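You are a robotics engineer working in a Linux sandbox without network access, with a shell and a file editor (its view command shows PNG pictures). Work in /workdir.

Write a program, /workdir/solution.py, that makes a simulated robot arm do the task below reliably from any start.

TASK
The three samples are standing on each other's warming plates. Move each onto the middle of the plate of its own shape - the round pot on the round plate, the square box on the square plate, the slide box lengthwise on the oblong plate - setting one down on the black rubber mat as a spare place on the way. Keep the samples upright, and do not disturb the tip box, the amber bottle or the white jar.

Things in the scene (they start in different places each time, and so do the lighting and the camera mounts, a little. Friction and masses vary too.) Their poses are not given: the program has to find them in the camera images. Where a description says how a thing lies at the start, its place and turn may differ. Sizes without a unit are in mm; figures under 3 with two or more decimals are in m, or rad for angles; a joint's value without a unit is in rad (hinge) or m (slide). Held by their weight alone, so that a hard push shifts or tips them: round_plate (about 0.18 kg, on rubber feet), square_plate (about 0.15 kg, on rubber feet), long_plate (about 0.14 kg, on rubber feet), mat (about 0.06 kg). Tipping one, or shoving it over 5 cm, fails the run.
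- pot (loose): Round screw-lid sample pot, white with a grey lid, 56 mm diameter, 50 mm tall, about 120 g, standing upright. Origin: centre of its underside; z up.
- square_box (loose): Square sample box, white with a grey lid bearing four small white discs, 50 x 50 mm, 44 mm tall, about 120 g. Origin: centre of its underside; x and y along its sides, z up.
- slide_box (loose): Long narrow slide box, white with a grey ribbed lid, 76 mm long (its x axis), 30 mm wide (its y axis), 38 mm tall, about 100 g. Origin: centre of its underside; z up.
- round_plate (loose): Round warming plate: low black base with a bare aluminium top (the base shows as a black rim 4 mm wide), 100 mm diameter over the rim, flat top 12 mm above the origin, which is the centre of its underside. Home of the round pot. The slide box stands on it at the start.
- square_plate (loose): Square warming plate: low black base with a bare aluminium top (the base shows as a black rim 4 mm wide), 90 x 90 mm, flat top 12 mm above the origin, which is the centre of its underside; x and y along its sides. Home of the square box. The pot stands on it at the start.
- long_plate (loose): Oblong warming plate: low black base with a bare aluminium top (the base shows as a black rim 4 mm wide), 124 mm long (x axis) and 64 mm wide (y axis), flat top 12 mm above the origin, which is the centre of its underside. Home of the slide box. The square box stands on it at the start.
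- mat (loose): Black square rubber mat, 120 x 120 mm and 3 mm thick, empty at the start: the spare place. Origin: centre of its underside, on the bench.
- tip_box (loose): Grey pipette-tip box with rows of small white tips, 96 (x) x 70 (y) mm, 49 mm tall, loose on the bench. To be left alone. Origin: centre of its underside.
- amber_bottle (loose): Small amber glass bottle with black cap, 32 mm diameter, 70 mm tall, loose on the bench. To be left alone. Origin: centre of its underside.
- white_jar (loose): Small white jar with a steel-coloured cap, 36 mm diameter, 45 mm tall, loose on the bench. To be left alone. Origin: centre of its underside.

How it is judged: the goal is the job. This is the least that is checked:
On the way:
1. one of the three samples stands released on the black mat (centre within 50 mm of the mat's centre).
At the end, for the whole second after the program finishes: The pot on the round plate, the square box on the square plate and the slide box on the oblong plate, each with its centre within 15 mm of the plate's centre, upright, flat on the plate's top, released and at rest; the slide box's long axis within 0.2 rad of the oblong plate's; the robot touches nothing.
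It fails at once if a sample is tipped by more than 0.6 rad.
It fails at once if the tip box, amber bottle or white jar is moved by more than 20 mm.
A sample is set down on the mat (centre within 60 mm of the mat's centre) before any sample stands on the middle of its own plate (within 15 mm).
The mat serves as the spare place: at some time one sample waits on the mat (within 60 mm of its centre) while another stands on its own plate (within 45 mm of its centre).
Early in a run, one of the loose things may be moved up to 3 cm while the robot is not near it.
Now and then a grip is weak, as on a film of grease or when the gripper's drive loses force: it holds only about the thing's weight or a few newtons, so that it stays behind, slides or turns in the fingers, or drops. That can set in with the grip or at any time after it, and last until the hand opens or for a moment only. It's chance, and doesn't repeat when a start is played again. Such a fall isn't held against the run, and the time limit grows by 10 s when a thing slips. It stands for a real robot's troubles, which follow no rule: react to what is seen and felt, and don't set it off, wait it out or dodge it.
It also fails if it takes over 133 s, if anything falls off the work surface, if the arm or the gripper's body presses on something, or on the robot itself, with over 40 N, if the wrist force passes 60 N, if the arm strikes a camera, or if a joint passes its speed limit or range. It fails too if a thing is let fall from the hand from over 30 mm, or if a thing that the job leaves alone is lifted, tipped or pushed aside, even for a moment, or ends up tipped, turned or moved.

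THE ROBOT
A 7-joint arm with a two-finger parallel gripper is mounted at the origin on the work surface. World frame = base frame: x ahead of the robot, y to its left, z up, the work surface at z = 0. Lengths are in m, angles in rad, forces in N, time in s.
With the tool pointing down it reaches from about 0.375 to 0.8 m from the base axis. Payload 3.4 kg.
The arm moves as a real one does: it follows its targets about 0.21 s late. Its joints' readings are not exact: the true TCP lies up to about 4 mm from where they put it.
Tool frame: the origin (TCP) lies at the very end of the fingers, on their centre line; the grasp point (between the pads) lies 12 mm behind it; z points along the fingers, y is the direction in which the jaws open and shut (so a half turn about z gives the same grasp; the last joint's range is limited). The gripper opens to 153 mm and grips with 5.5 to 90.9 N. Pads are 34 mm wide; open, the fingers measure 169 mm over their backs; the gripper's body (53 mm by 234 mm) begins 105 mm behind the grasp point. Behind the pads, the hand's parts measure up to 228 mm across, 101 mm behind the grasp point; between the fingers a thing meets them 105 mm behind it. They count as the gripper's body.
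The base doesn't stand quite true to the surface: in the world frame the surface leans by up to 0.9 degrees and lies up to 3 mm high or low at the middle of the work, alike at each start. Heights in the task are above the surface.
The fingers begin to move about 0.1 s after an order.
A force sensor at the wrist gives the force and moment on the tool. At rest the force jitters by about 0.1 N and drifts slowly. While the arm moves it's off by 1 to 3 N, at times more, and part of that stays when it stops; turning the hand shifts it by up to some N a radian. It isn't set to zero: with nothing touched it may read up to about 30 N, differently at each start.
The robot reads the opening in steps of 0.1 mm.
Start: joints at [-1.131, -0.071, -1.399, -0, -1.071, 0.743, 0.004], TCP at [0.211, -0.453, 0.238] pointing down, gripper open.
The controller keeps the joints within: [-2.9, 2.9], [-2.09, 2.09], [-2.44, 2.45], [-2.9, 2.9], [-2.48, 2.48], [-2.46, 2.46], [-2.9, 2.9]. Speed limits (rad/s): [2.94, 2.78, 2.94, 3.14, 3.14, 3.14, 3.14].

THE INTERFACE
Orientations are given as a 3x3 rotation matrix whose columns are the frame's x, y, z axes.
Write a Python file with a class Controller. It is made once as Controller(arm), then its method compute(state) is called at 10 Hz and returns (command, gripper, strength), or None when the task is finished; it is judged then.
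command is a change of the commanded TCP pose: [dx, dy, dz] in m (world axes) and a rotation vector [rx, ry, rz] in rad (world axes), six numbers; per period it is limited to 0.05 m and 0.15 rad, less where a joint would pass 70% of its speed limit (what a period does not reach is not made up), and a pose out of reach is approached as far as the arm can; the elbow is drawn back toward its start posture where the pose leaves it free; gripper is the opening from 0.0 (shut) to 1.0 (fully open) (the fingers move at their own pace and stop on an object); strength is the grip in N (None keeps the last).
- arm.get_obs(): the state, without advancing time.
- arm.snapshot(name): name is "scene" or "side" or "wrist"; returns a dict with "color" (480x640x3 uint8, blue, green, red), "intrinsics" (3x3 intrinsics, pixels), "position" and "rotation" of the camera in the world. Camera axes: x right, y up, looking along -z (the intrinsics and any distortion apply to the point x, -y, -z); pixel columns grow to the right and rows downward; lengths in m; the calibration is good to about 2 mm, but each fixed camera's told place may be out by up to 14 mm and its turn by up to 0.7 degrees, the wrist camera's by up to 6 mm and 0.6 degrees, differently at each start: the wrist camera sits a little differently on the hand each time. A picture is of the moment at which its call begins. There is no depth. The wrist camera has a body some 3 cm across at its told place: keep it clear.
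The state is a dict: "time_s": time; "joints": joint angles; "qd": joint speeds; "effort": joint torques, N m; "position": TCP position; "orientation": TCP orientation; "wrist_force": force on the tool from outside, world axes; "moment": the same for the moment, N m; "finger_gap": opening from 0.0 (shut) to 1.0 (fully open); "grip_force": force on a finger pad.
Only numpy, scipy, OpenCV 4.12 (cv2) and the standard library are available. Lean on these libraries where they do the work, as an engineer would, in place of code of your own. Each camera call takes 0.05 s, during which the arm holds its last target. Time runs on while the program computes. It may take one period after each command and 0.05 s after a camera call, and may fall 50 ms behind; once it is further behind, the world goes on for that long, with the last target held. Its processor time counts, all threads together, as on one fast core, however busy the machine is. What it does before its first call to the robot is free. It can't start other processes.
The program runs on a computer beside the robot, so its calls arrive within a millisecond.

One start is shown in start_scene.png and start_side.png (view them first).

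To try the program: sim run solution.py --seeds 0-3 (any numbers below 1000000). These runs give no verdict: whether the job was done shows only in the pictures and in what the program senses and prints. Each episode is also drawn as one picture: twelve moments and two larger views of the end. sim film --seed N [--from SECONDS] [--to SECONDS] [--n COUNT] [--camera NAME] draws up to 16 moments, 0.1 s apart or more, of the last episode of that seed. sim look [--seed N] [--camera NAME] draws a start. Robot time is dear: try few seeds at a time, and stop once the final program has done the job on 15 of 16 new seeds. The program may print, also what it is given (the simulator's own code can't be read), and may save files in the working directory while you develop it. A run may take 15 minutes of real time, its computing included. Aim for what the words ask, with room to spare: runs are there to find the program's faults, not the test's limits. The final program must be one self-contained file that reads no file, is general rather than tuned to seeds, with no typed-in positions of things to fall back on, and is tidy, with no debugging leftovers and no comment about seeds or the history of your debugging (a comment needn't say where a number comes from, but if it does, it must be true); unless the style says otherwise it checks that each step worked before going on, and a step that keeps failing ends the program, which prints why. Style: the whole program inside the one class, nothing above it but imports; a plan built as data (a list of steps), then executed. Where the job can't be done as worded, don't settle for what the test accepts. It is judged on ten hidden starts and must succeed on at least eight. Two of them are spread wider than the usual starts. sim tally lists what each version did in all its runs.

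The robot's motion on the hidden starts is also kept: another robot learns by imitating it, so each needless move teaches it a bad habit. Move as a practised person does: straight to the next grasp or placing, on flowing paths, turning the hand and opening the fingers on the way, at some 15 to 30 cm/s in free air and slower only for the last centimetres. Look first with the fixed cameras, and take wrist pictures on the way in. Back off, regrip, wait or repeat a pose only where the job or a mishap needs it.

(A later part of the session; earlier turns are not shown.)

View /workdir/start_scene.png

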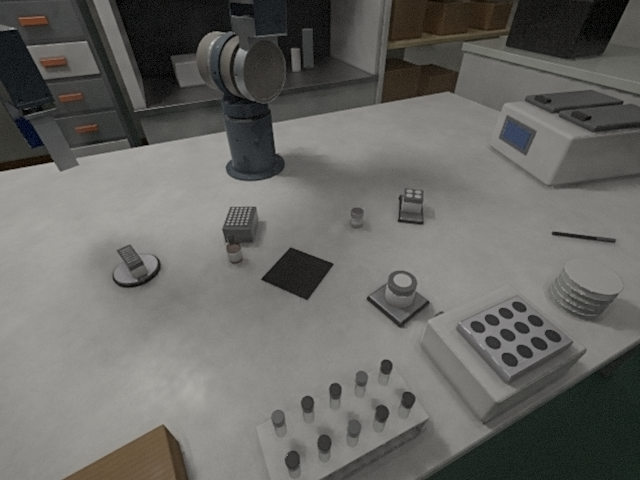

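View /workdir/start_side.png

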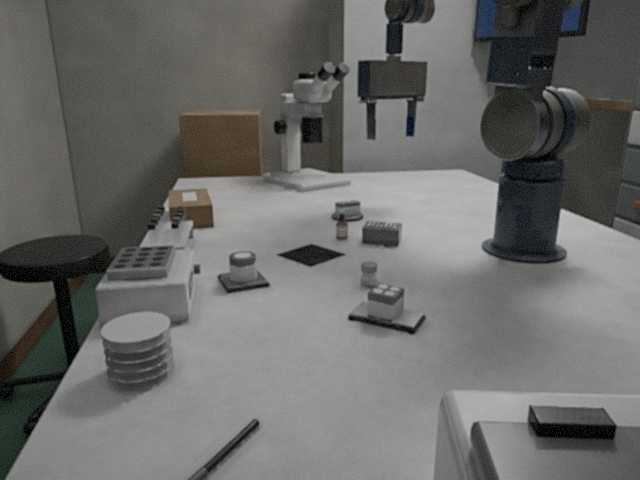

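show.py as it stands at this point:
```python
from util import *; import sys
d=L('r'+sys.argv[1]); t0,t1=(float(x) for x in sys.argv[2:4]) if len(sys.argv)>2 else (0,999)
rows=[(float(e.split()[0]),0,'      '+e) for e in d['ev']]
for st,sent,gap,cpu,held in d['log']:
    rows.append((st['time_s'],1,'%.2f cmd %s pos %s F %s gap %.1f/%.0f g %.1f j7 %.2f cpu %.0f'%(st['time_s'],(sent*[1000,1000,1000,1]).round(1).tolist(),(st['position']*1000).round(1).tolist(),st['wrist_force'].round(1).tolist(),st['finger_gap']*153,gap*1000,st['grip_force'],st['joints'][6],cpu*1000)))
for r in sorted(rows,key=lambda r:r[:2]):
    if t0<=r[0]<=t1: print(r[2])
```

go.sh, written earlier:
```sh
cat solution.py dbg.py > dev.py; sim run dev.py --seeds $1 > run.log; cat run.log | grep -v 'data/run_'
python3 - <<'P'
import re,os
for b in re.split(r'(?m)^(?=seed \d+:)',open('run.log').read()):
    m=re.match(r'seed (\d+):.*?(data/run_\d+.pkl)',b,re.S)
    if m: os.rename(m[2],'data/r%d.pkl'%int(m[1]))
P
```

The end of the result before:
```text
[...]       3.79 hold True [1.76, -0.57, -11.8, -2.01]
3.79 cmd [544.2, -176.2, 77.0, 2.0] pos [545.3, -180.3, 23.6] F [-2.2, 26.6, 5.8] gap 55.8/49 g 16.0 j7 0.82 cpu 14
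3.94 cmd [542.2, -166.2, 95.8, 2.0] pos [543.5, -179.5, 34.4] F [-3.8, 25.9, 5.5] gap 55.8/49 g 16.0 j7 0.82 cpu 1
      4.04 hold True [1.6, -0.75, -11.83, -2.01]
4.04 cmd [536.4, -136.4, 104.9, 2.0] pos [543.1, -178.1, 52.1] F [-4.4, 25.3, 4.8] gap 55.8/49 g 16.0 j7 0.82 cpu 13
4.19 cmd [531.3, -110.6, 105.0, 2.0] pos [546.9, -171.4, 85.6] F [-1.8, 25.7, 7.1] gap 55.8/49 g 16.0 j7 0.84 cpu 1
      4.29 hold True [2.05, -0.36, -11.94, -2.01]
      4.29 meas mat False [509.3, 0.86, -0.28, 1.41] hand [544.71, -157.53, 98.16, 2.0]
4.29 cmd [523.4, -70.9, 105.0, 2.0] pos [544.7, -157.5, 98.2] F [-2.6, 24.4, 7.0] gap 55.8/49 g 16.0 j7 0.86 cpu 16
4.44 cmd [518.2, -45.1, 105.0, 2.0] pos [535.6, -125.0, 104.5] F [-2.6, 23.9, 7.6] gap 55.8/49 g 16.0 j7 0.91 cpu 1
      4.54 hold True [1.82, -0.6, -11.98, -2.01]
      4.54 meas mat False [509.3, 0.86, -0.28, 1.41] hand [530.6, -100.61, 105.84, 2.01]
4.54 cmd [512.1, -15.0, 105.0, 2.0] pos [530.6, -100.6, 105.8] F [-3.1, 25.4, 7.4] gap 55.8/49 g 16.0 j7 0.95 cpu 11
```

```bash
cd /workdir; python3 show.py 13 10.6 12.8; bash go.sh 100-107
```

```bash
cd /workdir; sed -n '530,$p' solution.py; awk 'length>100{print FILENAME":"FNR": "length}' solution.py
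```

```text
10.69 cmd [671.1, -76.1, 20.6, 1.9] pos [671.0, -77.9, 17.8] F [-2.4, 26.9, 7.7] gap 74.0/74 g 0.0 j7 1.12 cpu 1
10.79 cmd [671.1, -76.1, 21.9, 1.9] pos [671.0, -77.7, 18.0] F [-2.5, 26.9, 7.1] gap 74.0/43 g 0.0 j7 1.12 cpu 1
10.89 cmd [671.1, -76.1, 22.0, 1.9] pos [671.2, -77.2, 19.1] F [-2.8, 26.9, 7.3] gap 74.0/43 g 0.0 j7 1.12 cpu 0
10.99 cmd [671.1, -76.1, 22.0, 1.9] pos [671.4, -76.8, 20.8] F [-2.8, 26.7, 7.5] gap 60.3/43 g 0.0 j7 1.12 cpu 1
      11.09 hold True [0.88, -0.5, -8.98, -1.57]
      11.09 meas square_plate True [542.13, -178.27, -0.14, 1.19] hand [671.61, -76.65, 22.09, 1.91]
11.09 cmd [671.1, -76.1, 27.4, 1.9] pos [671.6, -76.6, 22.1] F [-2.8, 27.2, 6.9] gap 50.0/43 g 16.0 j7 1.12 cpu 13
11.24 cmd [671.1, -76.1, 42.9, 1.9] pos [671.2, -76.5, 22.5] F [-2.2, 27.1, 6.3] gap 50.0/43 g 16.0 j7 1.12 cpu 1
      11.34 hold True [0.91, -0.73, -9.39, -1.57]
      11.34 meas square_plate True [542.09, -178.28, -0.14, 1.19] hand [670.23, -76.38, 24.32, 1.91]
11.34 cmd [671.0, -76.7, 40.0, 1.9] pos [670.2, -76.4, 24.3] F [-2.1, 26.8, 5.9] gap 50.0/43 g 8.3 j7 1.12 cpu 21
11.49 cmd [670.8, -77.2, 32.9, 1.9] pos [671.2, -76.5, 36.0] F [-2.6, 27.6, 6.5] gap 50.0/43 g 16.0 j7 1.12 cpu 1
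11.59 cmd [670.8, -77.3, 25.7, 1.9] pos [673.7, -76.8, 41.6] F [-2.4, 27.0, 7.8] gap 50.0/43 g 16.0 j7 1.12 cpu 1
11.69 cmd [670.8, -77.3, 22.5, 1.9] pos [672.7, -76.7, 40.0] F [-2.7, 26.4, 7.1] gap 50.0/43 g 16.0 j7 1.12 cpu 1
11.79 cmd [670.8, -77.3, 21.5, 1.9] pos [671.3, -76.7, 33.7] F [-2.4, 27.2, 7.2] gap 50.0/43 g 16.0 j7 1.12 cpu 1
      11.89 release square_box [670.1, -75.9, 12.99, 0.35]
11.89 cmd [670.8, -77.3, 27.1, 1.9] pos [669.7, -77.0, 27.1] F [-8.2, 24.9, 36.9] gap 50.0/74 g 15.9 j7 1.11 cpu 1
11.99 cmd [670.8, -77.3, 27.1, 1.9] pos [669.9, -77.2, 26.4] F [-8.2, 29.1, 32.4] gap 50.0/74 g 16.0 j7 1.11 cpu 1
      12.09 release square_box [670.1, -75.9, 12.99, 0.35]
      12.09 search square_box True [670.09, -75.91, 12.29, 0.35]
12.09 cmd [670.7, -77.1, 27.1, 1.9] pos [670.7, -77.4, 25.5] F [-2.2, 26.7, 7.4] gap 63.7/74 g 0.0 j7 1.11 cpu 28
12.24 cmd [670.4, -76.6, 27.1, 1.9] pos [670.5, -77.5, 25.5] F [-2.6, 27.0, 7.5] gap 73.6/74 g 0.0 j7 1.11 cpu 1
      12.34 meas long_plate True [675.09, -75.5, 0.99, 0.43] hand [670.31, -77.5, 25.97, 1.91]
      12.34 meas square_box True [670.09, -75.97, 12.46, 0.35] hand [670.31, -77.5, 25.97, 1.91]
12.34 cmd [670.1, -76.0, 25.9, 1.9] pos [670.3, -77.5, 26.0] F [-2.5, 27.0, 7.2] gap 74.0/74 g 0.0 j7 1.11 cpu 21
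12.49 cmd [670.1, -75.9, 23.4, 1.9] pos [670.6, -77.5, 27.2] F [-2.3, 26.9, 7.7] gap 74.0/74 g 0.0 j7 1.11 cpu 1
12.59 cmd [670.1, -75.9, 21.7, 1.9] pos [670.7, -77.5, 27.5] F [-2.5, 26.9, 7.7] gap 74.0/43 g 0.0 j7 1.11 cpu 1
12.69 cmd [670.1, -75.9, 21.5, 1.9] pos [670.5, -77.3, 26.7] F [-2.5, 26.8, 7.8] gap 74.0/43 g 0.0 j7 1.11 cpu 0
12.79 cmd [670.1, -75.9, 21.5, 1.9] pos [670.1, -76.8, 25.1] F [-2.6, 27.2, 7.3] gap 60.3/43 g 0.0 j7 1.11 cpu 1
seed 100: ran (27.32 s, 0.57 s of it while the program computed)
  peaks (forces smoothed over 0.04 s; joint_speed as a share of its limit): {'wrist_N': 27.29, 'joint_speed': 0.27}
  printed:
    Plan: square_box to mat; slide_box to long_plate; pot to round_plate; square_box to square_plate
      6.4 placed square_box on mat err [ 0.95 -0.97  0.51 -0.47] touch dz 0.1
      12.0 placed slide_box on long_plate err [-1.39  0.61  2.33  0.  ] touch dz 2.3
      19.0 placed pot on round_plate err [ 0.84 -0.8   1.61  0.  ] touch dz 1.6
      25.3 placed square_box on square_plate err [ 0.86 -0.58  1.39 -0.  ] touch dz 1.8
    Done: each sample stands on its own plate.
seed 101: ran (30.83 s, 0.43 s of it while the program computed)
  peaks (forces smoothed over 0.04 s; joint_speed as a share of its limit): {'wrist_N': 20.18, 'joint_speed': 0.23}
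  printed:
    Plan: square_box to mat; slide_box to long_plate; pot to round_plate; square_box to square_plate
      7.2 placed square_box on mat err [ 0.61 -0.96 -0.19  0.26] touch dz -0.5
      13.8 placed slide_box on long_plate err [ 0.2  -0.91  0.06  0.  ] touch dz 0.1
      19.8 placed pot on round_plate err [ 0.95 -0.16 -0.05  0.  ] touch dz -0.3
      28.8 placed square_box on square_plate err [ 0.55 -0.19 -1.21 -0.  ] touch dz -1.0
    Done: each sample stands on its own plate.
seed 102: ran (26.51 s, 0.41 s of it while the program computed)
  peaks (forces smoothed over 0.04 s; joint_speed as a share of its limit): {'wrist_N': 24.47, 'joint_speed': 0.46}
  printed:
    Plan: square_box to mat; slide_box to long_plate; pot to round_plate; square_box to square_plate
      7.7 placed square_box on mat err [ 0.93 -1.24 -0.79 -0.15] touch dz -0.9
      13.0 placed slide_box on long_plate err [-0.55 -0.17  0.09  0.  ] touch dz 0.3
      18.9 placed pot on round_plate err [ 1.2  -0.04  0.77  0.  ] touch dz 0.8
      24.9 placed square_box on square_plate err [ 0.35  0.52 -0.92  0.01] touch dz -1.0
    Done: each sample stands on its own plate.
seed 103: ran (27.77 s, 0.33 s of it while the program computed)
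  peaks (forces smoothed over 0.04 s; joint_speed as a share of its limit): {'wrist_N': 23.33, 'joint_speed': 0.21}
  printed:
    Plan: pot to mat; square_box to square_plate; slide_box to long_plate; pot to round_plate
      6.6 placed pot on mat err [-0.36 -0.83 -0.53  0.43] touch dz -0.6
      12.6 placed square_box on square_plate err [ 0.6  -0.81 -0.75 -0.  ] touch dz -0.9
      19.8 placed slide_box on long_plate err [ 0.67 -0.58  0.59 -0.  ] touch dz -0.0
      25.7 placed pot on round_plate err [ 0.68 -0.1  -0.3   0.  ] touch dz -0.4
    Done: each sample stands on its own plate.
seed 104: ran (25.68 s, 0.43 s of it while the program computed)
  peaks (forces smoothed over 0.04 s; joint_speed as a share of its limit): {'wrist_N': 22.9, 'joint_speed': 0.28}
  printed:
    Plan: slide_box to mat; pot to round_plate; square_box to square_plate; slide_box to long_plate
      7.2 placed slide_box on mat err [-0.1  -0.65 -0.24  0.24] touch dz -0.0
      12.5 placed pot on round_plate err [ 1.18 -0.44  0.33  0.  ] touch dz -0.1
      18.3 placed square_box on square_plate err [ 0.75 -0.3  -0.59 -0.  ] touch dz -0.9
      23.6 placed slide_box on long_plate err [ 1.26  0.47  0.9  -0.01] touch dz 0.4
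    Done: each sample stands on its own plate.
seed 105: ran (30.54 s, 0.59 s of it while the program computed)
  peaks (forces smoothed over 0.04 s; joint_speed as a share of its limit): {'wrist_N': 21.48, 'joint_speed': 0.33}
  printed:
    Plan: square_box to mat; slide_box to long_plate; pot to round_plate; square_box to square_plate
      6.9 placed square_box on mat err [-0.47 -1.25  0.7   0.54] touch dz 0.3
      15.4 placed slide_box on long_plate err [ 0.65 -1.48  1.12  0.  ] touch dz 1.1
      22.1 placed pot on round_plate err [0.71 0.84 0.64 0.  ] touch dz 0.1
      28.5 placed square_box on square_plate err [ 0.06 -1.18  0.59 -0.  ] touch dz 0.4
    Done: each sample stands on its own plate.
seed 106: ran (28.14 s, 0.74 s of it while the program computed)
  peaks (forces smoothed over 0.04 s; joint_speed as a share of its limit): {'wrist_N': 21.99, 'joint_speed': 0.27}
  printed:
    Plan: square_box to mat; slide_box to long_plate; pot to round_plate; square_box to square_plate
      7.5 placed square_box on mat err [ 0.47 -0.15 -1.63 -0.76] touch dz -1.5
      13.3 placed slide_box on long_plate err [-1.42  0.6   1.34 -0.  ] touch dz 0.5
      19.7 placed pot on round_plate err [ 0.51 -0.06 -0.84  0.  ] touch dz -0.9
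      26.1 placed square_box on square_plate err [-0.5  -0.82 -1.09  0.  ] touch dz -1.3
    Done: each sample stands on its own plate.
seed 107: ran (35.7 s, 0.7 s of it while the program computed)
  peaks (forces smoothed over 0.04 s; joint_speed as a share of its limit): {'wrist_N': 22.01, 'joint_speed': 0.3}
  printed:
    Plan: slide_box to mat; pot to round_plate; square_box to square_plate; slide_box to long_plate
      9.8 placed slide_box on mat err [ 0.3  -0.79 -0.26  0.27] touch dz -0.0
      15.6 placed pot on round_plate err [ 1.03 -0.2   0.44  0.  ] touch dz 0.2
      21.7 placed square_box on square_plate err [ 0.22 -1.02 -0.77  0.  ] touch dz -0.9
    24.9 s, slide_box to long_plate: the sample is slipping
      33.6 placed slide_box on long_plate err [-0.8  -0.51 -0.17 -0.  ] touch dz -0.1
    Done: each sample stands on its own plate.
seed 100 drawn, picture: /workdir/pics/film_56_100.png
seed 101 drawn, picture: /workdir/pics/film_56_101.png
seed 102 drawn, picture: /workdir/pics/film_56_102.png
seed 103 drawn, picture: /workdir/pics/film_56_103.png
seed 104 drawn, picture: /workdir/pics/film_56_104.png
seed 105 drawn, picture: /workdir/pics/film_56_105.png
seed 106 drawn, picture: /workdir/pics/film_56_106.png
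seed 107 drawn, picture: /workdir/pics/film_56_107.png
8 run
```

```text
        """The next piece of the path. The time spent on a picture is made up, no more."""
        now = self.arm.get_obs()["time_s"]
        late = 0.0 if self.last_time is None else now - self.last_time - self.PERIOD
        self.last_time = now
        self.clock += self.PERIOD + np.clip(late, 0.0, 0.05)
        step = self.path(self.clock) - self.sent
        step /= max(1.0, np.linalg.norm(step[:3]) / 0.049, abs(step[3]) / 0.148)
        self.sent = self.sent + step
        return np.r_[step[:3], 0.0, 0.0, step[3]]

    # ------------------------------------------------------------------ finding things

    def survey(self):
        """Finds all things in the scene camera's picture, a plate together with its sample."""
        shots = [self.arm.snapshot("scene") for _ in range(2)]
        view = self.make_view(np.mean([shot["color"] for shot in shots], axis=0),
                              shots[0]["intrinsics"], shots[0]["position"], shots[0]["rotation"])
        standing = {plate: sample for sample, plate in self.START.items()}
        for name in ("mat", "square_plate", "long_plate", "round_plate") + self.BYSTANDERS:
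            options = []
            for _, pose in self.match(view, self.silhouette(name), np.array([0.5, 0, 0]),
                                      (0.3, 0.62), self.all_yaws(name, 0.17), 0.003, count=8):
                if not 0.33 < np.hypot(*pose[:2]) < 0.81:
                    continue
                score, pose = self.match(view, self.silhouette(name), pose, 0.01,
                                         pose[3] + np.linspace(-0.1, 0.1, 5), 0.002)[0]
                poses = {name: pose}
                if name in standing:
                    sample = standing[name]
                    top = pose + [0, 0, self.SHAPES[name][1], 0]
                    extra, poses[sample] = self.match(view, self.silhouette(sample), top, 0.025,
                                                      self.all_yaws(sample, 0.13), 0.002)[0]
                    score = (score + extra) / 2
                options.append((score, poses))
            score, poses = max(options, key=lambda option: option[0], default=(0.0, {}))
            if score < 0.28:
                if name in self.BYSTANDERS:
                    continue
                raise RuntimeError(f"the scene camera does not see {name}")
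            for found, pose in poses.items():
                self.pose[found], self.sighted[found] = pose, pose.copy()
                self.hide(view, self.solid(found, pose))

    def measure(self, view, name):
        """Measures a thing near its last known pose in a wrist view; True if it was seen well."""
        known = self.pose[name]
        view = self.mask_hand(view, self.top(name))
        for sample in self.HOME:
            if sample == self.held:
                self.hide(view, self.solid(sample, self.held_pose()))
            elif self.support[sample] == name:
                self.hide(view, self.solid(sample, self.pose[sample]))
        shown = self.visible(view, self.place_edges(self.marks[name], known, view)[0]).mean()
        if shown < (0.5 if name in self.HOME else 0.2):
            return False
        if not self.symmetry(name):
            yaws = [known[3]]
        elif name in self.HOME and name not in self.measured:
            yaws = self.all_yaws(name, 0.1)
        else:
            yaws = known[3] + np.linspace(-0.3, 0.3, 9)
        pose = self.fit(view, name, known) if name in self.measured else None
        if pose is None:
            pose = self.locate(view, name, known, 0.06, yaws)
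        if pose is None:
            return False
        self.note(name, pose)
        return True

    def note(self, name, pose):
        """Keeps a wrist measurement, and corrects by it what only the scene camera has seen."""
        self.pose[name] = pose
        if name not in self.measured:
            self.measured[name] = (pose - self.sighted[name])[:3]
            error = np.median(list(self.measured.values()), axis=0)
            for other in self.pose.keys() - self.measured.keys():
                self.pose[other][:3] = self.sighted[other][:3] + error

    def measure_hold(self, view):
        """Updates where the held sample sits, for it may have slid or turned in the fingers."""
        known = self.held_pose()
        view = self.mask_hand(view, known[2] + self.SHAPES[self.held][1])
        pose = self.fit(view, self.held, known)
        for sunk in (0.005, 0.02):
            if pose is None:
                pose = self.locate(view, self.held, known - [0, 0, sunk, 0], 0.015, [known[3]])
        if pose is not None:
            self.hold = self.relative(self.hand(), pose)

    def search(self, view, sample):
        """Looks widely for a sample that has got away, and notes what it stands on."""
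        guess = np.r_[self.pose[sample][:2], self.pose["mat"][2] + 0.007, 0.0]
        view = self.mask_hand(view, guess[2] + self.SHAPES[sample][1])
        pose = self.locate(view, sample, guess, 0.13, self.all_yaws(sample, 0.15))
        if pose is None:
            return False
        self.note(sample, pose)
        under = [name for name in ("mat", *self.HOME.values()) if self.distance(name, pose) < -0.025]
        self.support[sample] = under[0] if under else None
        return True

    def locate(self, view, name, guess, reach, yaws):
        """The thing's pose, if it is found within reach of the guess, else None."""
        cell = 0.0013 if name in self.HOME else 0.002
        _, pose = self.match(view, self.marks[name], guess, reach, yaws, cell, credit=0.3)[0]
        fitted = self.fit(view, name, pose)
        if fitted is None and name in self.HOME:
            fitted = self.fit(view, name, pose, tilt=0.2)
        # A look-alike of another size, such as the jar's cap for the pot's lid, fits at a wrong height.
        return fitted if fitted is not None and abs(fitted[2] - guess[2]) < 0.016 else None

    def all_yaws(self, name, step):
        return np.arange(0.0, self.symmetry(name) or step, step)

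    # ------------------------------------------------------------------ cameras

    def calibrate_wrist_camera(self):
        """Corrects the camera's told mount by where it sees the tips of the open, blue pads."""
        shot = self.arm.snapshot("wrist")
        tool = self.state["orientation"]
        position = tool.T @ (shot["position"] - self.state["position"])
        rotation = tool.T @ shot["rotation"]
        corners = np.array([[x, side * self.opening() / 2, -0.004]
                            for side in (1, -1) for x in (-0.015, 0.015)])

        def mount(change):
            return position + change[:3], rotation @ Rotation.from_rotvec([0, 0, change[3]]).as_matrix()

        def pixels(change):
            return self.project(self.projection(shot["intrinsics"], *mount(change)), corners)

        colour = cv2.GaussianBlur(shot["color"].astype(np.float32), (0, 0), 0.8)
        colour /= np.median(colour[:240:4, ::4], axis=(0, 1))
        blue = colour[..., 0] - colour[..., 2]
        seen = []
        for (top, bottom), side in zip(pixels(np.zeros(4)).reshape(2, 2, 2).astype(int), (1, -1)):
            left, upper = top[0] - 35 - 5 * side, top[1] - 20
            patch = blue[upper:bottom[1] + 17, left:left + 70]
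            mask = (patch > 0.4 * np.percentile(patch, 85)).astype(np.uint8)
            _, labels, stats, _ = cv2.connectedComponentsWithStats(mask)
            if len(stats) < 2:
                raise RuntimeError("the wrist camera does not see the finger pads")
            pad = np.argwhere(labels == 1 + np.argmax(stats[1:, cv2.CC_STAT_AREA]))[:, ::-1]
            for outward in ((0.7 * side, -1.0), (side, 0.4)):
                seen.append(pad[np.argsort(pad @ outward)[-5:]].mean(axis=0) + (left, upper))
        result = least_squares(lambda change: np.r_[(pixels(change) - seen).ravel(),
                                                    change / 0.005], np.zeros(4))
        self.mount = mount(result.x if np.abs(result.fun).max() < 4 else np.zeros(4))

    def picture_due(self):
        return self.clock > self.last_picture + 0.2

    def wrist_view(self):
        shot = self.arm.snapshot("wrist")
        self.last_picture = self.clock
        tcp, tool = self.state["position"], self.state["orientation"]
        return self.make_view(shot["color"], shot["intrinsics"], tcp + tool @ self.mount[0],
                              tool @ self.mount[1])

    def mask_hand(self, view, level):
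        """A copy of a wrist view with the gripper's body, and the fingers above a level, hidden."""
        view = dict(view, free=view["free"].copy())
        tcp, tool = self.state["position"], self.state["orientation"]
        half, tip = self.opening() / 2, np.clip(tcp[2] - level, -0.05, 0.0)
        boxes = [((-0.0265, 0.1), (-0.117, 0.117), (-0.15, -0.126))]
        boxes += [((-0.017, 0.017), (side * half, side * (half + 0.008)), (-0.12, tip))
                  for side in (1, -1)]
        for box in boxes:
            self.hide(view, tcp + np.array(np.meshgrid(*box)).reshape(3, -1).T @ tool.T)
        return view

    def make_view(self, colour, intrinsics, position, rotation):
        grey = cv2.cvtColor(colour.astype(np.float32), cv2.COLOR_BGR2GRAY)
        return {"grey": grey, "free": np.ones(grey.shape, np.uint8), "eye": position,
                "matrix": self.projection(intrinsics, position, rotation)}

    @staticmethod
    def projection(intrinsics, position, rotation):
        axes = (rotation * [1, -1, -1]).T
        return intrinsics @ np.c_[axes, -axes @ position]

    @staticmethod
    def project(matrix, points):
        image = points @ matrix[:, :3].T + matrix[:, 3]
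        return image[:, :2] / image[:, 2:]

    def hide(self, view, points):
        hull = cv2.convexHull(np.round(self.project(view["matrix"], points)).astype(np.int32))
        cv2.fillConvexPoly(view["free"], hull, 0)
        cv2.polylines(view["free"], [hull], True, 0, 5)

    def visible(self, view, points):
        pixels = self.project(view["matrix"], points).astype(np.float32)[None]
        return cv2.remap(view["free"], pixels, None, cv2.INTER_NEAREST)[0] > 0

    # ------------------------------------------------------------------ edge models and fitting

    def build_models(self):
        """Edges of each thing: the crisp, flat marks on its top, and the rim around them."""
        edges, shapes = self.outline, self.SHAPES
        marks = {
            "pot": edges((0.034,), 0.050),
            "square_box": np.vstack([edges((0.017,), 0.044, at=(x, y))
                                     for x in (-0.011, 0.011) for y in (-0.011, 0.011)]),
            "slide_box": np.vstack([edges((0.002, 0.022), 0.038, at=(0.008 * i, 0))
                                    for i in range(-3, 4)]),
            "mat": edges((0.1185, 0.1185), 0.003, dark=True),   # it looks a little under size
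            "tip_box": np.vstack([edges((0.007,), 0.049, at=(0.011 * i, 0.011 * j))
                                  for i in range(-3, 4) for j in range(-2, 3)]),
            "amber_bottle": edges((0.015,), 0.070, dark=True, skirt=0.014),
            "white_jar": edges((0.034,), 0.045, dark=True, skirt=0.010),
        }
        rims = {"tip_box": edges(shapes["tip_box"][0], 0.045, dark=True, skirt=0.045)}
        for sample, plate in self.HOME.items():
            size, height = shapes[plate]
            marks[plate] = edges(np.array(size) - 0.008, height)
            rims[plate] = edges(size, height - 0.003, dark=True, skirt=0.008)
            rims[sample] = edges(*shapes[sample], dark=True, skirt=0.010)
        return marks, rims

    @staticmethod
    def outline(size, height, at=(0.0, 0.0), dark=False, skirt=0.0):
        """Edge points of a level disc or rectangle that is brighter (or darker) than its surround.

        A row holds x, y, z, the direction (x, y) toward the bright side, and the skirt: how much
        lower the edge lies where a dark shape's wall faces the camera.
        """
        spacing = 0.002
        if len(size) == 1:
            angles = np.linspace(0, 2 * np.pi, int(np.pi * size[0] / spacing), endpoint=False)
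            normals = np.c_[np.cos(angles), np.sin(angles)]
            points = normals * size[0] / 2
        else:
            points, normals = [], []
            for normal in np.array([[1, 0], [0, 1], [-1, 0], [0, -1]]):
                along = np.abs(normal[::-1]) * size
                count = max(1, int(along.max() / spacing))
                for share in (np.arange(count) + 0.5) / count - 0.5:
                    points.append(normal * size / 2 + share * along)
                    normals.append(normal)
        ones = np.ones(len(points))
        return np.c_[np.add(points, at), height * ones,
                     np.multiply(normals, 1 if dark else -1), skirt * ones]

    def silhouette(self, name):
        return np.vstack([model[name] for model in (self.marks, self.rims) if name in model])

    def solid(self, name, pose):
        """Points whose hull is the thing."""
        size, height = self.SHAPES[name]
        c, s = np.cos(pose[3]), np.sin(pose[3])
        if len(size) == 1:
            angles = np.linspace(0, 2 * np.pi, 16)
            ring = np.c_[np.cos(angles), np.sin(angles)] * size[0] / 2
        else:
            ring = np.array([[1, 1], [1, -1], [-1, 1], [-1, -1]]) * size / 2 @ [[c, s], [-s, c]]
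        return np.vstack([np.c_[ring, np.full(len(ring), z)] for z in (0, height)]) + pose[:3]

    @staticmethod
    def place_edges(edges, pose, view):
        """World points and level directions toward the bright side, for edges at a pose."""
        c, s = np.cos(pose[3]), np.sin(pose[3])
        turn = np.array([[c, s], [-s, c]])
        points, normals = edges[:, :2] @ turn + pose[:2], edges[:, 3:5] @ turn
        facing = np.sum(normals * (view["eye"][:2] - points), axis=1) > 0
        return np.c_[points, pose[2] + edges[:, 2] - facing * edges[:, 5]], normals

    def match(self, view, edges, centre, reach, yaws, cell, count=1, credit=0.0):
        """The best (score, pose) pairs within reach of centre, by agreement of edge directions.

        The picture is first laid flat on the level of the thing's top, in cells of the given size.
        An edge scores up to 1 if it is found, and the credit if it is hidden.
        """
        eye, level = view["eye"], centre[2] + edges[:, 2].max()
        margin = int((np.hypot(edges[:, 0], edges[:, 1]).max() + 0.01) / cell)
        half = (np.ones(2) * reach / cell).astype(int)
        corner = centre[:2] - (half + margin) * cell
        warp = view["matrix"] @ [[cell, 0, corner[0]], [0, cell, corner[1]], [0, 0, level], [0, 0, 1]]
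        size = tuple(2 * (half + margin) + 1)
        flat = cv2.warpPerspective(view["grey"], warp, size, borderMode=cv2.BORDER_REPLICATE,
                                   flags=cv2.INTER_LINEAR | cv2.WARP_INVERSE_MAP)
        free = cv2.warpPerspective(view["free"], warp, size,
                                   flags=cv2.INTER_NEAREST | cv2.WARP_INVERSE_MAP)
        flat = cv2.GaussianBlur(np.log(flat + 10), (0, 0), 0.6)
        slopes = [cv2.Sobel(flat, -1, *order, scale=1 / 8) for order in ((1, 0), (0, 1))]
        weight = free / np.sqrt(slopes[0] ** 2 + slopes[1] ** 2 + 0.06 ** 2)
        layers = [slope * weight for slope in slopes]
        if credit:
            layers.append(1 - free.astype(np.float32))

        scores, side = [], 2 * margin + 1
        for yaw in yaws:
            points, normals = self.place_edges(edges, np.r_[centre[:3], yaw], view)
            cast = eye[:2] + (points[:, :2] - eye[:2]) * (level - eye[2]) / (points[:, 2:] - eye[2])
            spots = np.clip((cast - centre[:2]) / cell + margin, 0, side - 1.01)
            cells = spots.astype(int)[:, None] + [[0, 0], [0, 1], [1, 0], [1, 1]]
            shares = np.prod(1 - np.abs(cells - spots[:, None]), axis=2) / len(edges)
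            index = (cells[..., 1] * side + cells[..., 0]).ravel()
            score = 0
            for layer, value in zip(layers, (normals[:, :1], normals[:, 1:], credit)):
                template = np.bincount(index, (shares * value).ravel(), side * side)
                score = score + cv2.matchTemplate(
                    layer, template.reshape(side, side).astype(np.float32), cv2.TM_CCORR)
            scores.append(score)

        scores = np.array(scores)
        best, found = scores.max(axis=0), []
        for _ in range(count):
            _, score, _, (i, j) = cv2.minMaxLoc(best)
            place = centre[:2] + cell * (np.array([i, j]) - half)
            found.append((score, np.r_[place, centre[2], yaws[np.argmax(scores[:, j, i])]]))
            cv2.circle(best, (i, j), int(0.04 / cell), -1.0, -1)
        return found

    def fit(self, view, name, pose, tilt=1e-4):
        """Pulls a pose onto the picture's edges; None unless enough of them are found.

        A thing's tilt, about its middle, is fitted as far as the given doubt allows. A plate's
        height is kept: it is known better from the sample that stood on it.
        """
        edges, middle = self.marks[name], np.array([0, 0, self.SHAPES[name][1] / 2])

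        def placed(at):
            points, normals = self.place_edges(edges, at, view)
            lean = Rotation.from_rotvec([at[4], at[5], 0]).as_matrix()
            tangents = np.c_[normals[:, 1], -normals[:, 0], np.zeros(len(points))]
            return (points - at[:3] - middle) @ lean.T + at[:3] + middle, tangents @ lean.T

        def pixels(at):
            return self.project(view["matrix"], placed(at)[0])

        start = pose = np.r_[pose, 0.0, 0.0]
        doubt = [0.05, 0.05, 1e-5 if name in self.HOME.values() else 0.01,
                 1.0 if self.symmetry(name) else 1e-4, tilt, tilt]
        prior = (0.5 / np.array(doubt)) ** 2
        for span in (4, 3, 2, 2):
            points, tangents = placed(pose)
            here = self.project(view["matrix"], points)
            along = self.project(view["matrix"], points + 1e-4 * tangents) - here
            across = np.c_[along[:, 1], -along[:, 0]] / np.linalg.norm(along, axis=1)[:, None]
            miss, contrast = self.find_edges(view, here, across, span)
            shown = self.visible(view, points)
            usable = shown & (contrast > 0.05)
            jacobian = np.stack([np.sum((pixels(pose + 1e-5 * axis) - here) * across, axis=1) / 1e-5
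                                 for axis in np.eye(6)], axis=1)
            change = np.zeros(6)
            for scale in (span, span / 2, span / 4):
                weight = usable / (1 + ((miss - jacobian @ change) / scale) ** 2)
                normal = jacobian.T @ (weight[:, None] * jacobian) + np.diag(prior)
                change = np.linalg.solve(normal,
                                         jacobian.T @ (weight * miss) + prior * (start - pose))
            pose = pose + change

        found = np.sum(usable & (np.abs(miss - jacobian @ change) < 0.9))
        of_all, of_shown = (0.7, 0.9) if name in self.HOME else (0.25, 0.7)
        if found < of_all * len(edges) or found < of_shown * shown.sum():
            return None
        spread = np.sqrt(np.diag(np.linalg.inv(normal))[:2].max())
        return pose[:4] if spread < 0.0012 + 0.02 * tilt else None

    @staticmethod
    def find_edges(view, pixels, across, span):
        """The offset and contrast of the sharpest rise in brightness on a line through each pixel."""
        offsets = np.arange(-span - 1, span + 1.1, 0.5)
        probes = (pixels[:, None] + offsets[:, None] * across[:, None]).astype(np.float32)
        profile = cv2.remap(view["grey"], probes, None, cv2.INTER_LINEAR)
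        steps = (profile[:, 2:] - profile[:, :-2]) / (profile.mean(axis=1, keepdims=True) + 10)
        peak = 1 + np.argmax(steps[:, 1:-1], axis=1)
        before, top, after = (steps[np.arange(len(peak)), peak + k] for k in (-1, 0, 1))
        bend = np.minimum(before - 2 * top + after, -1e-6)
        return offsets[peak + 1] + np.clip(0.25 * (before - after) / bend, -0.5, 0.5), top
solution.py:67: 102
solution.py:145: 103
solution.py:627: 101
solution.py:638: 104
solution.py:656: 104
solution.py:807: 102
solution.py:892: 102
```

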